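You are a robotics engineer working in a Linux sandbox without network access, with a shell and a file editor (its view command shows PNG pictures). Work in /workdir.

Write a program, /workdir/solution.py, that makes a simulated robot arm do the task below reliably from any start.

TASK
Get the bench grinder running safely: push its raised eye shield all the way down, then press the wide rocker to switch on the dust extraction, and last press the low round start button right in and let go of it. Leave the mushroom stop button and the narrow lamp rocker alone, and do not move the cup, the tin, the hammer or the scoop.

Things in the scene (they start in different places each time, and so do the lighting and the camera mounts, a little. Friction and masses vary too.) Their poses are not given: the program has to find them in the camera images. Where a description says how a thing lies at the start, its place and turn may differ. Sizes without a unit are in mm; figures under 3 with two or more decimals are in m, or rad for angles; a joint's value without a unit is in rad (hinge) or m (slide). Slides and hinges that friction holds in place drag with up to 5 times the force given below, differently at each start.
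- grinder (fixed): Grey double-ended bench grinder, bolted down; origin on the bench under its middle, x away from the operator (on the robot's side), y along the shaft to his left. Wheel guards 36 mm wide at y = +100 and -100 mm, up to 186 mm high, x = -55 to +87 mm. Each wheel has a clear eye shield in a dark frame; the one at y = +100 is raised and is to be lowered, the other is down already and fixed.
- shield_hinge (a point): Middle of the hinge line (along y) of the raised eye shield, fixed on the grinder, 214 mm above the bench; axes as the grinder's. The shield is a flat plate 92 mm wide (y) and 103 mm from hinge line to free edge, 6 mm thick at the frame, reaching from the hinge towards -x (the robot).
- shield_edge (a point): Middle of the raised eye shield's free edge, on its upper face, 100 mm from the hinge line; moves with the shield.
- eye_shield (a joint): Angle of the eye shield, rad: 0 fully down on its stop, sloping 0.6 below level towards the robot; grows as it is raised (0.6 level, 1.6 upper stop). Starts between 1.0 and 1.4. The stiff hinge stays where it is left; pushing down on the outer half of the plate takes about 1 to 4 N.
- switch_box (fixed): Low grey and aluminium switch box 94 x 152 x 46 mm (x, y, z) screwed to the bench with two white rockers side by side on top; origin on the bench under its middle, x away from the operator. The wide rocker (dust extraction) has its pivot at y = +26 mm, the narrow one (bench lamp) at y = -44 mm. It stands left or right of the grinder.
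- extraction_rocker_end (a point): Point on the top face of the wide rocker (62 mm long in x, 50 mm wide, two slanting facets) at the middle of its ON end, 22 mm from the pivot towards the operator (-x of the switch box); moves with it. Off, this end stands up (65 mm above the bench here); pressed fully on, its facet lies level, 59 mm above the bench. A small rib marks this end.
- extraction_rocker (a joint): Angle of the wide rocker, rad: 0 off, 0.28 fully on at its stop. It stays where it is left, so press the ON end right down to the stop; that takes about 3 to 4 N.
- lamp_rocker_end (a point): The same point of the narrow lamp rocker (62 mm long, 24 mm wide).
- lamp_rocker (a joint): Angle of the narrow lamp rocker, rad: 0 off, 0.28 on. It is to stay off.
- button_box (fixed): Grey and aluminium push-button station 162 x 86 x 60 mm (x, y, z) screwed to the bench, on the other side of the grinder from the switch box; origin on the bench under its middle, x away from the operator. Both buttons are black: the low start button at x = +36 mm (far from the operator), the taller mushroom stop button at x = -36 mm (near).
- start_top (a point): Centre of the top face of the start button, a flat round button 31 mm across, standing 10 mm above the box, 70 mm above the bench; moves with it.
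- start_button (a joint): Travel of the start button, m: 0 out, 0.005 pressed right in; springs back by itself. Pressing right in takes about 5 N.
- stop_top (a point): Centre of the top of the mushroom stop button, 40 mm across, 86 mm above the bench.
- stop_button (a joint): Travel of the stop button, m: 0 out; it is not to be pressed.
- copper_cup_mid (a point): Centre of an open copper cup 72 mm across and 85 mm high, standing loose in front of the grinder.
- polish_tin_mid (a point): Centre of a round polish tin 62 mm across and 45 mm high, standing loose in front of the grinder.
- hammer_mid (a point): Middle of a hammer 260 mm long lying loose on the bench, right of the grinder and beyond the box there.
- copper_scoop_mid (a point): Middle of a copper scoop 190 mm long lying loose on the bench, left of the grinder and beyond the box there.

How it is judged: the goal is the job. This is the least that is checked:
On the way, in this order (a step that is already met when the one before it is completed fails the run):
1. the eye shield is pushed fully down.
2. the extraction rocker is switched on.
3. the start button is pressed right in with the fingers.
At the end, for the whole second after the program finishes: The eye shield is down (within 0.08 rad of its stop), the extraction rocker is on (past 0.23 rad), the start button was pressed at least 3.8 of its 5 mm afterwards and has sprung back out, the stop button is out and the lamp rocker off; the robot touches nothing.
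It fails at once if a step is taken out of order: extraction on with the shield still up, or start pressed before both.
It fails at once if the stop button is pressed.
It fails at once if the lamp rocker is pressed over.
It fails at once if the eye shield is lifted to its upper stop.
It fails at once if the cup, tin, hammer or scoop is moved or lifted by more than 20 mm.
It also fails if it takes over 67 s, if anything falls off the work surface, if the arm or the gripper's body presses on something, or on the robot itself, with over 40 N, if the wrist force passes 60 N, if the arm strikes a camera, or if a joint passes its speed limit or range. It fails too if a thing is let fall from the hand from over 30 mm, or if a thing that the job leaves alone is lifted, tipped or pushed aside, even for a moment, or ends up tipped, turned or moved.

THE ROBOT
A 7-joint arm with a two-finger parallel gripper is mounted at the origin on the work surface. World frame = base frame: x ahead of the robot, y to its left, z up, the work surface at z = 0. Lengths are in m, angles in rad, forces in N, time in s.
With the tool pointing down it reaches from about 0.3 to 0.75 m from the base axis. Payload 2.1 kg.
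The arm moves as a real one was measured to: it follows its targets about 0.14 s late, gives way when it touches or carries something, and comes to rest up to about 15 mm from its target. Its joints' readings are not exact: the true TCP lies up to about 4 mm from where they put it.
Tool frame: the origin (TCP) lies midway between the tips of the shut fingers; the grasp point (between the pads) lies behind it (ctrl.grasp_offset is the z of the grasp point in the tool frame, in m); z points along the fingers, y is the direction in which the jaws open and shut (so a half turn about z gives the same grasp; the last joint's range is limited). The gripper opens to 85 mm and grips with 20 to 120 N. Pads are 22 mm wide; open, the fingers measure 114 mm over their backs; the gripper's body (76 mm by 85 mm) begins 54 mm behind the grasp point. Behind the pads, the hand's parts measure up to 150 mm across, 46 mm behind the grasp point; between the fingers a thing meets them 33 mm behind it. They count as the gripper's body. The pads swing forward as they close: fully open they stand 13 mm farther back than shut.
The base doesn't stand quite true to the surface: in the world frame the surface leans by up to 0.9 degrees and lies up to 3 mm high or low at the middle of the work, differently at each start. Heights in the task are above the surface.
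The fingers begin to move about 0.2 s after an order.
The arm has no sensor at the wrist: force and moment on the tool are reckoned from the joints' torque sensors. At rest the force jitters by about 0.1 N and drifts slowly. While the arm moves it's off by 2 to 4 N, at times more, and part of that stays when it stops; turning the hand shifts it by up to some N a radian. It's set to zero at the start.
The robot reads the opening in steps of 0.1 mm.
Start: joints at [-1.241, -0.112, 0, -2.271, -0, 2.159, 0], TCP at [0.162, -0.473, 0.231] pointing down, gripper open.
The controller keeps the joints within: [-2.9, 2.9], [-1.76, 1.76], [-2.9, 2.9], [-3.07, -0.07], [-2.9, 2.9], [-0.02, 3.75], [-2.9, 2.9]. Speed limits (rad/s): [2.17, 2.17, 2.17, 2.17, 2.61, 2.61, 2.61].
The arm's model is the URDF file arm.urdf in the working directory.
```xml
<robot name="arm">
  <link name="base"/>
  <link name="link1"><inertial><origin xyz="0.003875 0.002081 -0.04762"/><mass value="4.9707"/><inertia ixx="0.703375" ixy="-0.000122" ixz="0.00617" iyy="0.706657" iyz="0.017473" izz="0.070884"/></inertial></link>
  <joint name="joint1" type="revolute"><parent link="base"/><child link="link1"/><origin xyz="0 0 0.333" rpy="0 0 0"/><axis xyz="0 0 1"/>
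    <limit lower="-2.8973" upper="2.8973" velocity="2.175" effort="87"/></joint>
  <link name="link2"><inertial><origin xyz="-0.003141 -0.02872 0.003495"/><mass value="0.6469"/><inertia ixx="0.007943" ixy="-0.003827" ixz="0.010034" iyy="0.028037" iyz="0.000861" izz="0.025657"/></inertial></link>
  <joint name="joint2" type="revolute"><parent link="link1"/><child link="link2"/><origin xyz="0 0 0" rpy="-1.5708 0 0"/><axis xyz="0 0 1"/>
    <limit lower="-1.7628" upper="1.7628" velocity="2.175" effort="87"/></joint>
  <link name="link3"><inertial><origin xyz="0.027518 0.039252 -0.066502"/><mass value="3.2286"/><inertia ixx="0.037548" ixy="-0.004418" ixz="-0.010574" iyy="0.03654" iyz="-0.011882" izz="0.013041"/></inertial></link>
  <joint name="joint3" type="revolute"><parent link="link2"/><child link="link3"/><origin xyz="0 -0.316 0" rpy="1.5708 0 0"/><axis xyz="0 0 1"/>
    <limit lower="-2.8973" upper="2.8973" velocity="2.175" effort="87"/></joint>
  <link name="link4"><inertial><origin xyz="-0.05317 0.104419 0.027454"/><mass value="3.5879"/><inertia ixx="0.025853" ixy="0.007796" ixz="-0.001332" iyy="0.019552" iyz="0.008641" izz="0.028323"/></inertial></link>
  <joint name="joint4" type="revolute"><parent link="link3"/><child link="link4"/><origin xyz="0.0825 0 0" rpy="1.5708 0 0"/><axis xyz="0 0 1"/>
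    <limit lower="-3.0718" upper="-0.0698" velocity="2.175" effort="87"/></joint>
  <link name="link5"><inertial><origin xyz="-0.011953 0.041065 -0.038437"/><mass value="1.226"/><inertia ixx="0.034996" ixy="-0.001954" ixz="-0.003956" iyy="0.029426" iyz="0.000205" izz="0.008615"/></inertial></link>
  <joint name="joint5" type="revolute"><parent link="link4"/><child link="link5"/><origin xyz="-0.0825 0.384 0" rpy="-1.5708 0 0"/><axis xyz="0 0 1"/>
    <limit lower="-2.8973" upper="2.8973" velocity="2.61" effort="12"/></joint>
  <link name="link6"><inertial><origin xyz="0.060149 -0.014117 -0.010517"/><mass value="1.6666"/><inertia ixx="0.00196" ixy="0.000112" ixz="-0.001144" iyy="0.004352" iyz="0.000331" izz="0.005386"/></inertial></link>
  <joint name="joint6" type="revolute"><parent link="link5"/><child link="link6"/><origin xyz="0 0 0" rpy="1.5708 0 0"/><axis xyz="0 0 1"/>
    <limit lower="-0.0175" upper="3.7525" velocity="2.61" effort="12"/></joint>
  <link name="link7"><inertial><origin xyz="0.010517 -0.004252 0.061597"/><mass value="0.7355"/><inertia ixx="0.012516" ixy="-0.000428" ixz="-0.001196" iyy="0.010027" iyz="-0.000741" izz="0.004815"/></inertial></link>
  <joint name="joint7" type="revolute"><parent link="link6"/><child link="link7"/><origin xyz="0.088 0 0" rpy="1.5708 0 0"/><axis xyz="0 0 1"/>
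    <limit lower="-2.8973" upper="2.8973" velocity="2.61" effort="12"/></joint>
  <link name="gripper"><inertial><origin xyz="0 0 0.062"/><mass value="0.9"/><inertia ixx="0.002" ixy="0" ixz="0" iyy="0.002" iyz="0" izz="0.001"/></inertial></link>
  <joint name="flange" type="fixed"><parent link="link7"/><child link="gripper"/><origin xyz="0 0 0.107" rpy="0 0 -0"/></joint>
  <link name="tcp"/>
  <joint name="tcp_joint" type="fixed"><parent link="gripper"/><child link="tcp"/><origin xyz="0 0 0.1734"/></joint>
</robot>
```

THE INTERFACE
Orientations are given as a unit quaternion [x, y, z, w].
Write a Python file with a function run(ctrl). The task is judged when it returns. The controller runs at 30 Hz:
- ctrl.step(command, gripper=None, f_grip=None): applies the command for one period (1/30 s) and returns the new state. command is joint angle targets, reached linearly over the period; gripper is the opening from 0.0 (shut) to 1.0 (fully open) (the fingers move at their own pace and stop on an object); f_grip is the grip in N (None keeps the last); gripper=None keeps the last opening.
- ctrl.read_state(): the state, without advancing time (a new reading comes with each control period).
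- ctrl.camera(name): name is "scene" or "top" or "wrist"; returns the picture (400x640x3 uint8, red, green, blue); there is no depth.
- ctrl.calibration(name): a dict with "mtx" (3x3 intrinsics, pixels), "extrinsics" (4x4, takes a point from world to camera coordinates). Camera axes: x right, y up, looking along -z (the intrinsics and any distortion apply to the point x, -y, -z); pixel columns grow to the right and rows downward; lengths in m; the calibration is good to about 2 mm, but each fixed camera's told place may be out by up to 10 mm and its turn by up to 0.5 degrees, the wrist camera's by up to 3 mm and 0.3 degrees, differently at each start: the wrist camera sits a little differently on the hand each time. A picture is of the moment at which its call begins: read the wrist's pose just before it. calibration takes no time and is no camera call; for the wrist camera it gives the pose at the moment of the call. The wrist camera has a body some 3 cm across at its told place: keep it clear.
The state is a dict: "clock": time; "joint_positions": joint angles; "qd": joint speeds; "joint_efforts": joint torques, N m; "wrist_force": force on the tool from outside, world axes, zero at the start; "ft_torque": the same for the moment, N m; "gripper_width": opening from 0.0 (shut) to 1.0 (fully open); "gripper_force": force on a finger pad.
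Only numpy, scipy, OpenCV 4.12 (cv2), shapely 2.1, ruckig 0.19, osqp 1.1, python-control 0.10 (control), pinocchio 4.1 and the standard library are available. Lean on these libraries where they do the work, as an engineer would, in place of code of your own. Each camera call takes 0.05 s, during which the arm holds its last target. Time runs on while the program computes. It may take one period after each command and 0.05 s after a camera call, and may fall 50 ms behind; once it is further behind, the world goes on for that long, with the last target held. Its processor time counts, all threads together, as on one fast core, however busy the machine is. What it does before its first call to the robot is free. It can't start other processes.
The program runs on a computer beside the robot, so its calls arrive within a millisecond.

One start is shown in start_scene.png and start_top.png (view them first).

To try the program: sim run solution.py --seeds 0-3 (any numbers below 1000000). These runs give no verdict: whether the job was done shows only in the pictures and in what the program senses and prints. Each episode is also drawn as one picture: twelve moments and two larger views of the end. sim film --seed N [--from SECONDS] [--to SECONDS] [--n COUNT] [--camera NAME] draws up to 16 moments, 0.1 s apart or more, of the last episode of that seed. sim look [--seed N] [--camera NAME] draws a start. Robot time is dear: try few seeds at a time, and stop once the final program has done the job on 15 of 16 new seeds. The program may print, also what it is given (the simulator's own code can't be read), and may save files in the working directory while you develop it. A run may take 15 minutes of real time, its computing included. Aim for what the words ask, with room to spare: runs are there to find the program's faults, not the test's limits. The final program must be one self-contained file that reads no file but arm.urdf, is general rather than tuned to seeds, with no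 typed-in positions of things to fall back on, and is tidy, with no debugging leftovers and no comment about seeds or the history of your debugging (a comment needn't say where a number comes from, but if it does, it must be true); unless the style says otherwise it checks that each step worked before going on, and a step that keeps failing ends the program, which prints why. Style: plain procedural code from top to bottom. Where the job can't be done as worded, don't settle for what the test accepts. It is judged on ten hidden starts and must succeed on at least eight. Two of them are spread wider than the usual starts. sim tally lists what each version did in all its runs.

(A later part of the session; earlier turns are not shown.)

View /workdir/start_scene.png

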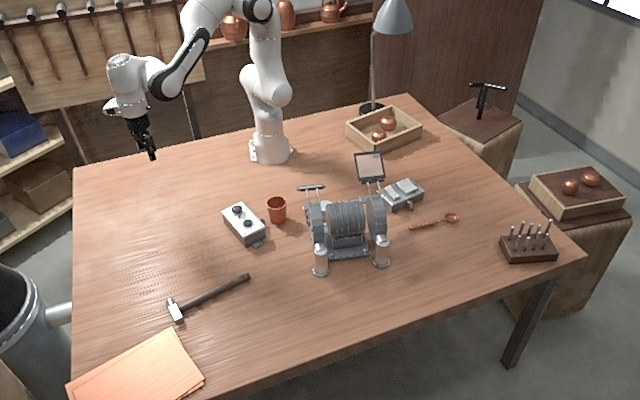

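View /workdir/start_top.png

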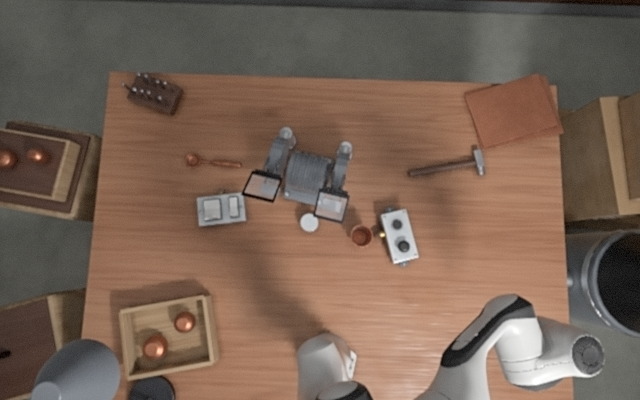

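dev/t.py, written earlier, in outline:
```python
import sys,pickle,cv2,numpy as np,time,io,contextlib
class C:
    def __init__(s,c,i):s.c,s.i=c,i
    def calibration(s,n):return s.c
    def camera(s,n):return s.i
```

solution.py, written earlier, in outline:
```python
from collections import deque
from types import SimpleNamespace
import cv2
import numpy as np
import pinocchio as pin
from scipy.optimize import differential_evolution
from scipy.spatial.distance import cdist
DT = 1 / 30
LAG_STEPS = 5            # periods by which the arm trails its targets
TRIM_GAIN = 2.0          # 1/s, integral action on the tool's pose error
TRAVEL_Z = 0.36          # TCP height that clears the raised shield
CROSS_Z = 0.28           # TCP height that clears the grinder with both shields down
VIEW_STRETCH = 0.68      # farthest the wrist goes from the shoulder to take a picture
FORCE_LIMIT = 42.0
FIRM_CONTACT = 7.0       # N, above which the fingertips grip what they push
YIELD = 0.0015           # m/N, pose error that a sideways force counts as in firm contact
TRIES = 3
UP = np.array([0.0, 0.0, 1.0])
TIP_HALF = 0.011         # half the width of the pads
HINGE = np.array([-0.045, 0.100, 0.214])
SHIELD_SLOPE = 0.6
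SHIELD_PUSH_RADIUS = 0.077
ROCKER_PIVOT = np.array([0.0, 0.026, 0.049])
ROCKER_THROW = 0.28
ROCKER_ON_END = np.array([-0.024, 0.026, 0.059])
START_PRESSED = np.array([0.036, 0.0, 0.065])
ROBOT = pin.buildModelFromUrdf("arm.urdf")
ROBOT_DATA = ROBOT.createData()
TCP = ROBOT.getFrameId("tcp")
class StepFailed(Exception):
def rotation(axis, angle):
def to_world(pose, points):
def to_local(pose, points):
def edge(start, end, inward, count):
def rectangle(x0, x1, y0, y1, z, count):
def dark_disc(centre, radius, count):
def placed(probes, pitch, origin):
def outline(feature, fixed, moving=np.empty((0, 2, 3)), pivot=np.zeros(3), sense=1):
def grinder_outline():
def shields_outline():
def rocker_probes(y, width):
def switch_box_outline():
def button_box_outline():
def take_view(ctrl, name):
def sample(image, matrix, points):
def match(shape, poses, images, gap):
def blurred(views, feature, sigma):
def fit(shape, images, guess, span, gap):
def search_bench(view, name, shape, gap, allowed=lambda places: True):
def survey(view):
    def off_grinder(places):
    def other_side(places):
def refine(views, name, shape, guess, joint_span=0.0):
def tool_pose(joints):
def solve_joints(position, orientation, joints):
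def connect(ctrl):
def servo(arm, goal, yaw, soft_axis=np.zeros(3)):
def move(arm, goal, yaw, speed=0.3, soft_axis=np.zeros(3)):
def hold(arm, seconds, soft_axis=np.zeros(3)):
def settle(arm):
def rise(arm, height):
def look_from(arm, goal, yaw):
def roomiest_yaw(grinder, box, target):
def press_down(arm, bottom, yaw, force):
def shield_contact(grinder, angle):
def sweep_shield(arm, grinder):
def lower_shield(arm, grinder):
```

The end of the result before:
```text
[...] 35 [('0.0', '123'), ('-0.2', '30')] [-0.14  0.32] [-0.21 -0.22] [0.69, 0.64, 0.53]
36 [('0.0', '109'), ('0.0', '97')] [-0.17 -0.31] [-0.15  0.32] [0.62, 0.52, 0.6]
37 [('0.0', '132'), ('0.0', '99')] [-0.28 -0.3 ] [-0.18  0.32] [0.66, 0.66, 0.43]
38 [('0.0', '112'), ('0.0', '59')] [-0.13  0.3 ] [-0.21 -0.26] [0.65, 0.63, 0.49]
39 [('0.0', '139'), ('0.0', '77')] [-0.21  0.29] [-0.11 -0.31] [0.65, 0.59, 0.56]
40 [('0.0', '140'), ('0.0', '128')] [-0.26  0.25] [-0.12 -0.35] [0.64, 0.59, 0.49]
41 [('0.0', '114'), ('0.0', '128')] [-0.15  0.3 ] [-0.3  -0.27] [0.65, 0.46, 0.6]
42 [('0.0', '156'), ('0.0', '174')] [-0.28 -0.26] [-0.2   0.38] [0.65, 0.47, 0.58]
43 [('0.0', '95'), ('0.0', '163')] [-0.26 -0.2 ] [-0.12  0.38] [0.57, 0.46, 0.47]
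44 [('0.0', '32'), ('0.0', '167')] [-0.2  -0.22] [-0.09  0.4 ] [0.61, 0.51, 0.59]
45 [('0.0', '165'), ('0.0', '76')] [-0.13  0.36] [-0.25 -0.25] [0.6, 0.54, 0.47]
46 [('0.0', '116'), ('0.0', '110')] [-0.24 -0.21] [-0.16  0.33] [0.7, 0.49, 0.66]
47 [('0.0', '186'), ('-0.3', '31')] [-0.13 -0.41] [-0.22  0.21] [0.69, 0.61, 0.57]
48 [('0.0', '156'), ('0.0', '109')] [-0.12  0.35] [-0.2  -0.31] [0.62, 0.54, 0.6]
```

```bash
cd /workdir; cat solution.py dev/wrap.txt > dev/logged.py; for s in 24 12 18 22; do sim run dev/logged.py --seeds $s; done | tee dev/o.txt; python dev/pl.py $(awk '$1=="log"{print $2}' dev/o.txt)
```

View /workdir/dev/m.png

View /workdir/dev/n.png

```text
seed 24: ran (45.28 s, 0.3 s of it while the program computed)
  peaks (forces smoothed over 0.04 s; joint_speed as a share of its limit): {'wrist_N': 26.52, 'joint_speed': 0.48}
  printed:
    grinder: roughly at [ 0.672 -0.095], yaw -0.34, match 0.85
    button box: roughly at [0.627 0.258], yaw -0.41, match 0.77
    switch box: roughly at [ 0.445 -0.29 ], yaw -0.67, match 0.47
    eye shields: at [ 6.778e-01 -1.076e-01 -4.000e-04], yaw -0.335, joint 1.021, match 0.51
    shield pushed to -0.010 rad with 24.1 N
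    eye shields: at [ 0.6832 -0.1056  0.0048], yaw -0.295, joint 0.044, match 0.49
    switch box: at [ 0.4492 -0.3003 -0.0071], yaw -0.676, joint 0.000, match 0.57
    hand turned 0.6 from the box, 30 mm from the grinder
    switch box: at [ 0.4492 -0.3018 -0.0057], yaw -0.674, joint 0.000, match 0.45
    pressed with 26.7 N, felt 9.6 mm of give, fingertips [-5.6  3.6  1.5] mm from the aim
    switch box: at [ 0.4493 -0.3011 -0.0048], yaw -0.675, joint 0.292, match 0.52
    button box: at [0.6278 0.2482 0.0012], yaw -0.411, joint 0.000, match 0.62
    hand turned 0.0 from the box, 96 mm from the grinder
    button box: at [6.282e-01 2.479e-01 4.000e-04], yaw -0.414, joint 0.000, match 0.63
    pressed with 18.1 N, felt 5.0 mm of give, fingertips [-0.7 -0.2  4.6] mm from the aim
    done: shield down, extraction on, start pressed
    log 2c64d
seed 24 drawn, picture: /workdir/pics/film_5_24.png
1 run
seed 12: ran (44.42 s, 0.3 s of it while the program computed)
  peaks (forces smoothed over 0.04 s; joint_speed as a share of its limit): {'wrist_N': 26.08, 'joint_speed': 0.57}
  printed:
    grinder: roughly at [0.544 0.086], yaw -0.20, match 0.82
    button box: roughly at [0.372 0.31 ], yaw 0.00, match 0.74
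    switch box: roughly at [ 0.407 -0.238], yaw -0.33, match 0.49
    eye shields: at [0.5378 0.0798 0.0036], yaw -0.187, joint 1.058, match 0.67
    shield pushed to -0.075 rad with 24.1 N
    eye shields: at [0.5373 0.0808 0.0029], yaw -0.178, joint -0.001, match 0.48
    switch box: at [ 0.405  -0.2413  0.0025], yaw -0.324, joint 0.000, match 0.61
    hand turned 0.0 from the box, 91 mm from the grinder
    switch box: at [ 0.4051 -0.2415  0.0018], yaw -0.324, joint 0.000, match 0.56
    pressed with 24.3 N, felt 9.1 mm of give, fingertips [-6.4  2.8 -1.1] mm from the aim
    switch box: at [ 0.4051 -0.242   0.0041], yaw -0.325, joint 0.294, match 0.67
    button box: at [ 0.3637  0.3055 -0.0032], yaw 0.011, joint 0.000, match 0.58
    hand turned -0.4 from the box, 30 mm from the grinder
    button box: at [ 0.364   0.3061 -0.0036], yaw 0.008, joint 0.000, match 0.57
    pressed with 19.7 N, felt 6.0 mm of give, fingertips [-2.3 -1.1  1.4] mm from the aim
    done: shield down, extraction on, start pressed
    log 65ae6
seed 12 drawn, picture: /workdir/pics/film_6_12.png
1 run
seed 18: ran (57.21 s, 0.36 s of it while the program computed)
  peaks (forces smoothed over 0.04 s; joint_speed as a share of its limit): {'wrist_N': 24.94, 'joint_speed': 0.65}
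  printed:
    grinder: roughly at [0.697 0.077], yaw -0.40, match 0.77
    button box: roughly at [ 0.465 -0.253], yaw 0.03, match 0.83
    switch box: roughly at [0.603 0.365], yaw -0.08, match 0.50
    eye shields: at [0.6923 0.067  0.0063], yaw -0.365, joint 1.323, match 0.62
    shield pushed to -0.020 rad with 21.6 N
    eye shields: at [0.6931 0.0669 0.0064], yaw -0.374, joint 0.057, match 0.33
    switch box: at [0.5989 0.3644 0.0047], yaw -0.085, joint 0.000, match 0.56
    hand turned 0.0 from the box, 78 mm from the grinder
    switch box: at [0.5994 0.364  0.005 ], yaw -0.085, joint 0.000, match 0.52
    pressed with 25.6 N, felt 9.9 mm of give, fingertips [-4.6 -0.2 -1.5] mm from the aim
    switch box: at [0.6007 0.363  0.0051], yaw -0.088, joint 0.273, match 0.48
    button box: at [ 0.4623 -0.2559 -0.0005], yaw 0.035, joint 0.000, match 0.61
    hand turned 0.0 from the box, 153 mm from the grinder
    button box: at [ 0.4624 -0.2562 -0.0015], yaw 0.036, joint 0.000, match 0.62
    pressed with 16.8 N, felt 1.0 mm of give, fingertips [-0.3  0.2  2.5] mm from the aim
    button box: at [ 0.4623 -0.2559 -0.0019], yaw 0.036, joint 0.000, match 0.59
    hand turned 0.0 from the box, 153 mm from the grinder
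    button box: at [ 0.4624 -0.2562 -0.0018], yaw 0.037, joint 0.000, match 0.61
    pressed with 17.8 N, felt 1.5 mm of give, fingertips [-0.7 -0.1  2.7] mm from the aim
    done: shield down, extraction on, start pressed
    log 63576
seed 18 drawn, picture: /workdir/pics/film_7_18.png
1 run
seed 22: ran (43.41 s, 0.33 s of it while the program computed)
  peaks (forces smoothed over 0.04 s; joint_speed as a share of its limit): {'wrist_N': 25.78, 'joint_speed': 0.61}
  printed:
    grinder: roughly at [0.585 0.024], yaw 0.35, match 0.79
    button box: roughly at [ 0.442 -0.276], yaw -0.11, match 0.72
    switch box: roughly at [0.318 0.347], yaw 0.51, match 0.55
    eye shields: at [0.5913 0.0405 0.001 ], yaw 0.377, joint 1.104, match 0.46
    shield pushed to -0.035 rad with 24.0 N
    eye shields: at [0.5903 0.0413 0.0029], yaw 0.382, joint 0.022, match 0.36
    switch box: at [ 0.3145  0.3503 -0.0044], yaw 0.532, joint 0.000, match 0.60
    hand turned 0.0 from the box, 194 mm from the grinder
    switch box: at [ 0.315   0.3502 -0.0046], yaw 0.536, joint 0.000, match 0.54
    pressed with 25.1 N, felt 9.3 mm of give, fingertips [-5.4 -4.7  1.9] mm from the aim
    switch box: at [ 0.3168  0.3499 -0.0035], yaw 0.539, joint 0.279, match 0.54
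    button box: at [ 0.4453 -0.2683 -0.0064], yaw -0.095, joint 0.000, match 0.57
    hand turned 0.0 from the box, 60 mm from the grinder
    button box: at [ 0.4455 -0.2688 -0.0061], yaw -0.096, joint 0.000, match 0.58
    pressed with 17.8 N, felt 5.2 mm of give, fingertips [-1.3  0.2  5.7] mm from the aim
    done: shield down, extraction on, start pressed
    log 3a3fc
seed 22 drawn, picture: /workdir/pics/film_8_22.png
1 run
```

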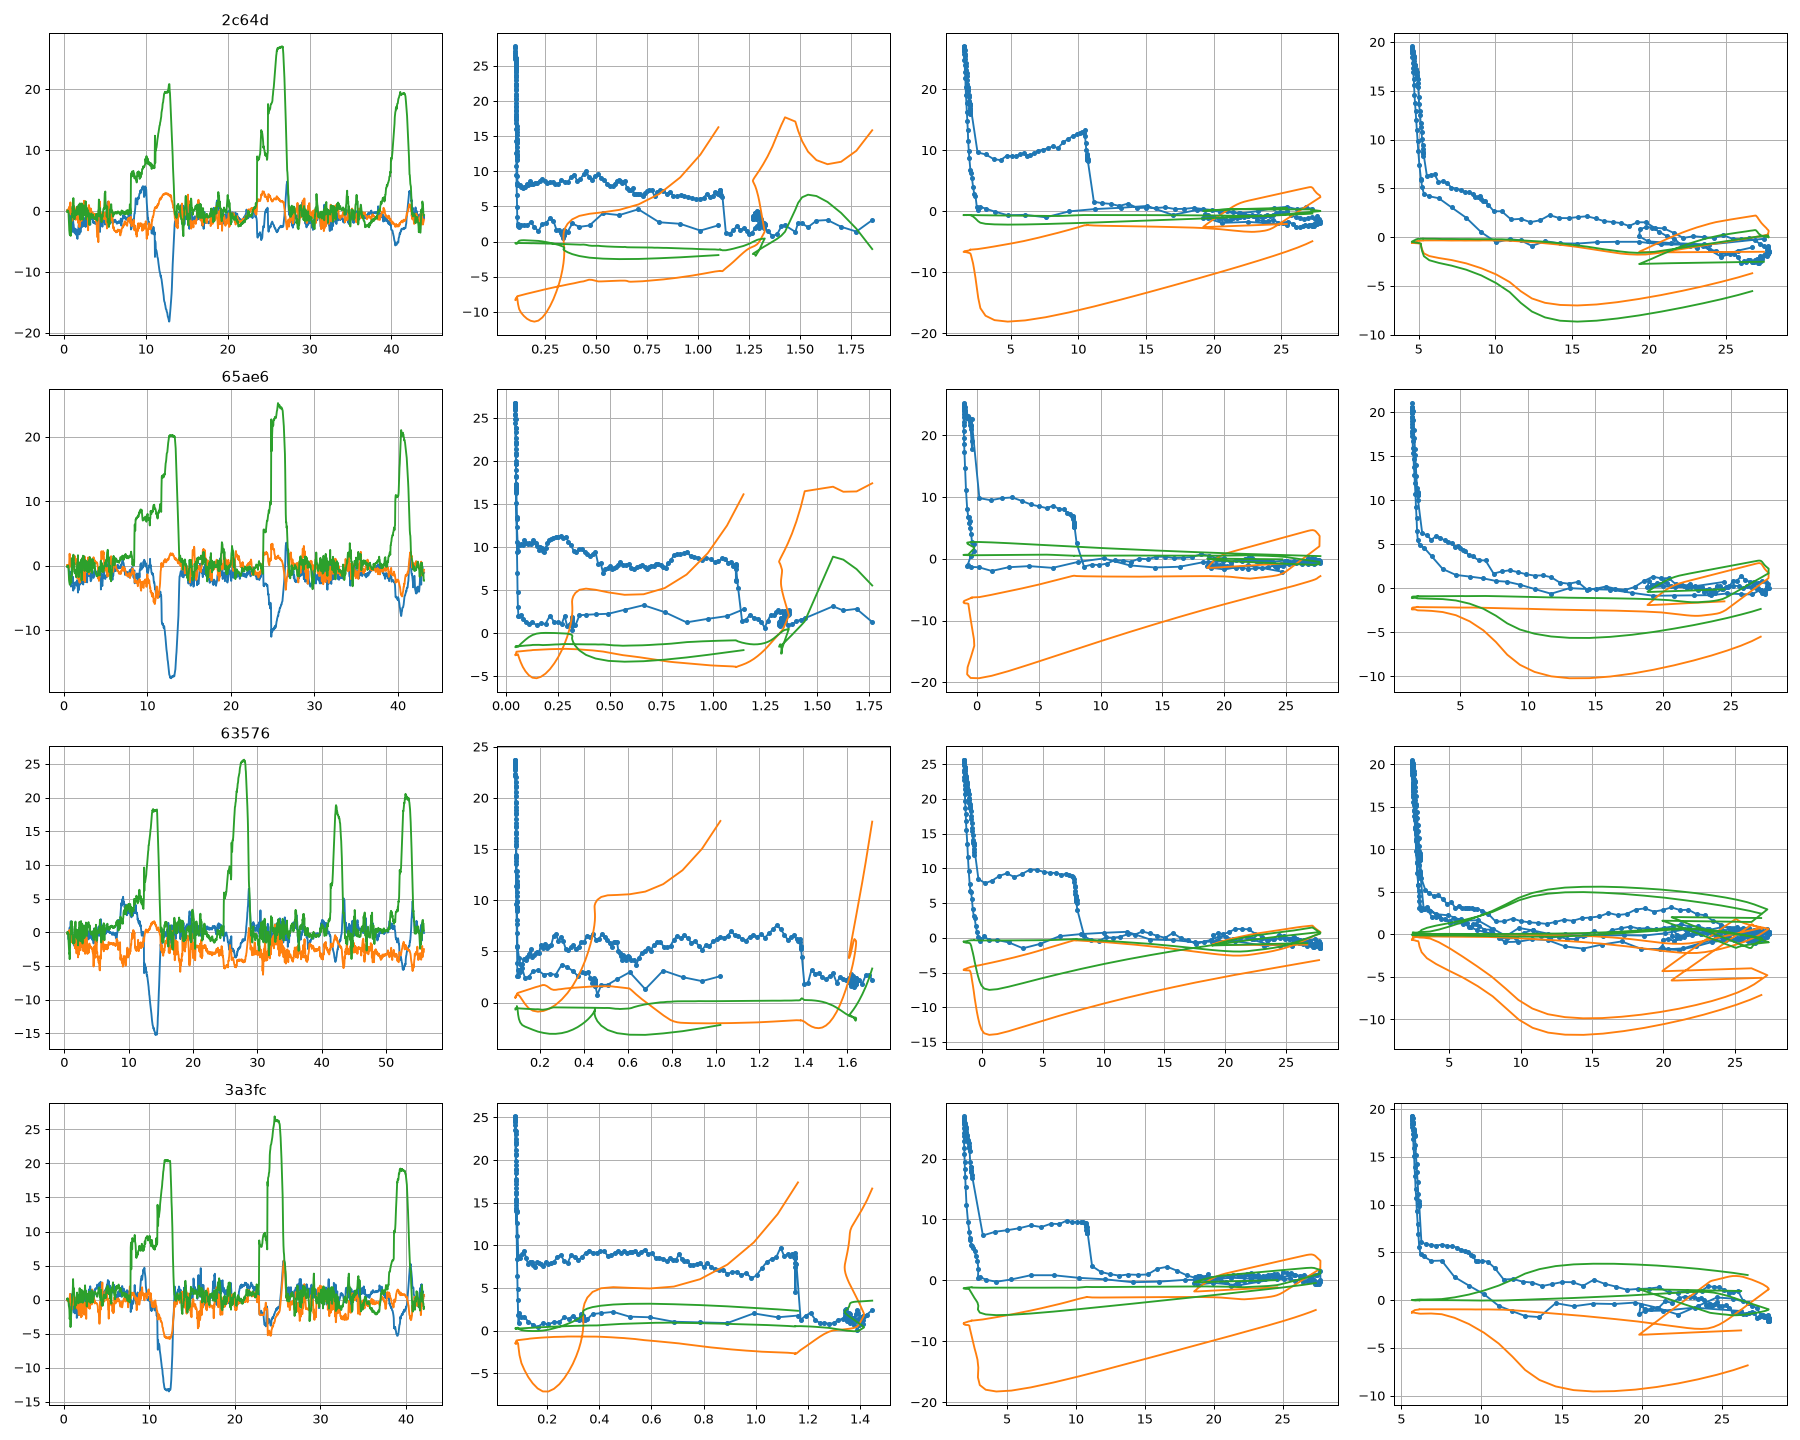

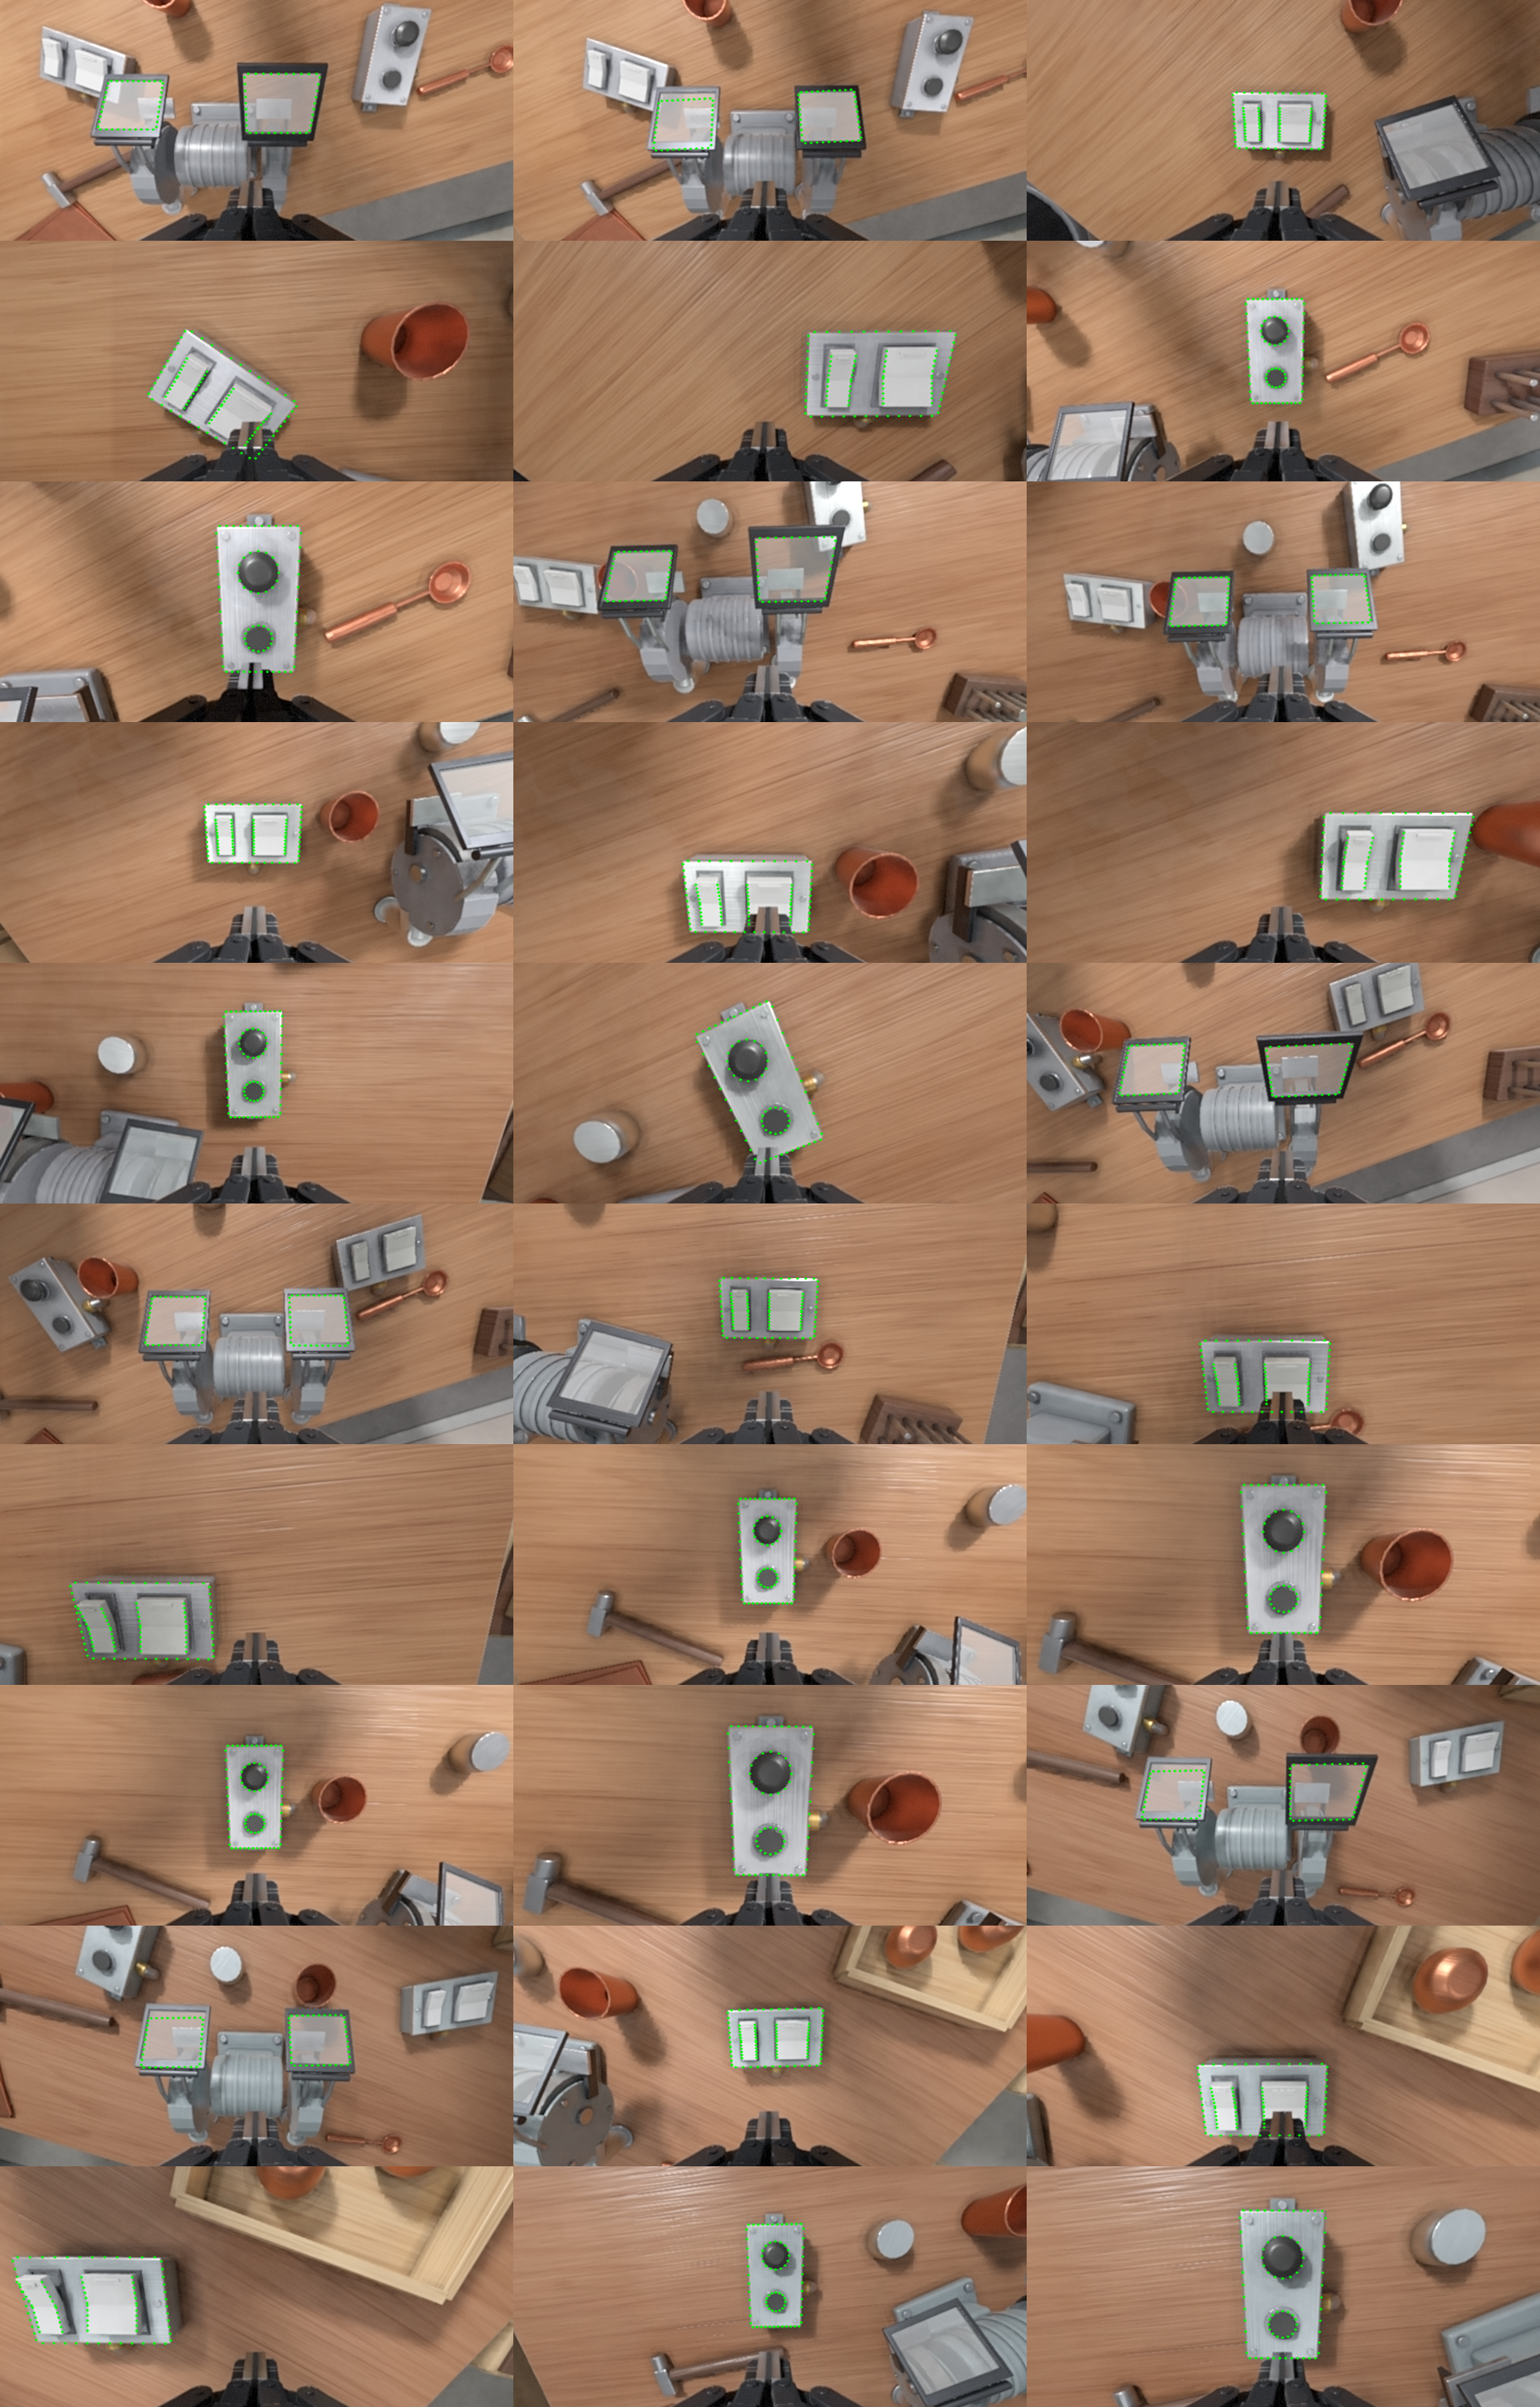

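```bash
cd /workdir; cat > dev/v.py <<'E'
import sys,pickle,cv2,numpy as np,glob,matplotlib;matplotlib.use('Agg');import matplotlib.pyplot as P
sys.path[:0]=['.','dev'];import solution as S;from t import C
A=[]
for f in sorted(glob.glob('dev/data/r*')):
    L=pickle.load(open(f,'rb'));b=[x for x in L['fits'] if x[0]=='button box']
    if not b: continue
    F=np.array([s['wrist_force'][2] for q,s in L['steps']]);p=np.array([S.tool_pose(s['joint_positions'])[0] for q,s in L['steps']])
    l=(S.to_local(b[1][2],p)-S.START_PRESSED)*1e3;m=np.linalg.norm(l,axis=1)<28;h=l[m,2]-l[m,2].min();F=F[m]
    z=F[(h>6.5)&(h<11)].mean();print(f,'spring',F[(h>1.2)&(h<3.5)].mean()-z,'zmiss',l[m,2].min());A.append(np.c_[h,F-z])
    if len(sys.argv)>1: continue
    V=[S.take_view(C(*L['ims'][i]),'') for i in (3,b[0][1],b[1][1])]
    for d in (0,.0005,.001,.0015,.002):
        sh=S.button_box_outline();sh.probes[:48,0]+=d*sh.probes[:48,1]
        q,sc=S.fit(sh,S.blurred(V,'blue',.8),b[1][2],np.array([.005,.005,.012,.02,0]),.0015);print('  ',d,round((q[2]-b[1][2][2])*1e3,1),round(sc,3))
A=np.vstack(A);P.figure(figsize=(10,5));P.plot(*A.T,'.',ms=3);e=np.arange(0,12,.5);P.plot(e+.25,[np.median(A[(A[:,0]>x)&(A[:,0]<x+.5),1]) for x in e],'r');P.axis([0,12,-3,12]);P.grid();P.savefig('dev/m.png')
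E
python dev/v.py
```

View /workdir/dev/m.png

```text
dev/data/r2c64d.pk spring 4.252772281633521 zmiss 4.553052021543769
   0 1.6 0.561
   0.0005 2.4 0.572
   0.001 2.9 0.568
   0.0015 4.0 0.55
   0.002 4.9 0.522
dev/data/r3a3fc.pk spring 4.310127156415932 zmiss 5.651782243622616
   0 1.2 0.469
   0.0005 3.1 0.484
   0.001 3.6 0.491
   0.0015 4.7 0.489
   0.002 5.5 0.476
dev/data/r63576.pk spring 2.520598568968117 zmiss 2.3835915514742316
   0 2.0 0.524
   0.0005 2.6 0.536
   0.001 3.1 0.536
   0.0015 3.7 0.524
   0.002 5.0 0.501
dev/data/r65ae6.pk spring 3.467727239458596 zmiss 1.4131686227419615
   0 1.6 0.515
   0.0005 2.5 0.527
   0.001 3.4 0.529
   0.0015 4.2 0.52
   0.002 5.2 0.501
dev/data/rfa5e8.pk spring 4.464850427844745 zmiss 2.091021873803861
   0 2.2 0.505
   0.0005 2.7 0.516
   0.001 3.6 0.513
   0.0015 3.9 0.497
   0.002 4.6 0.47
```

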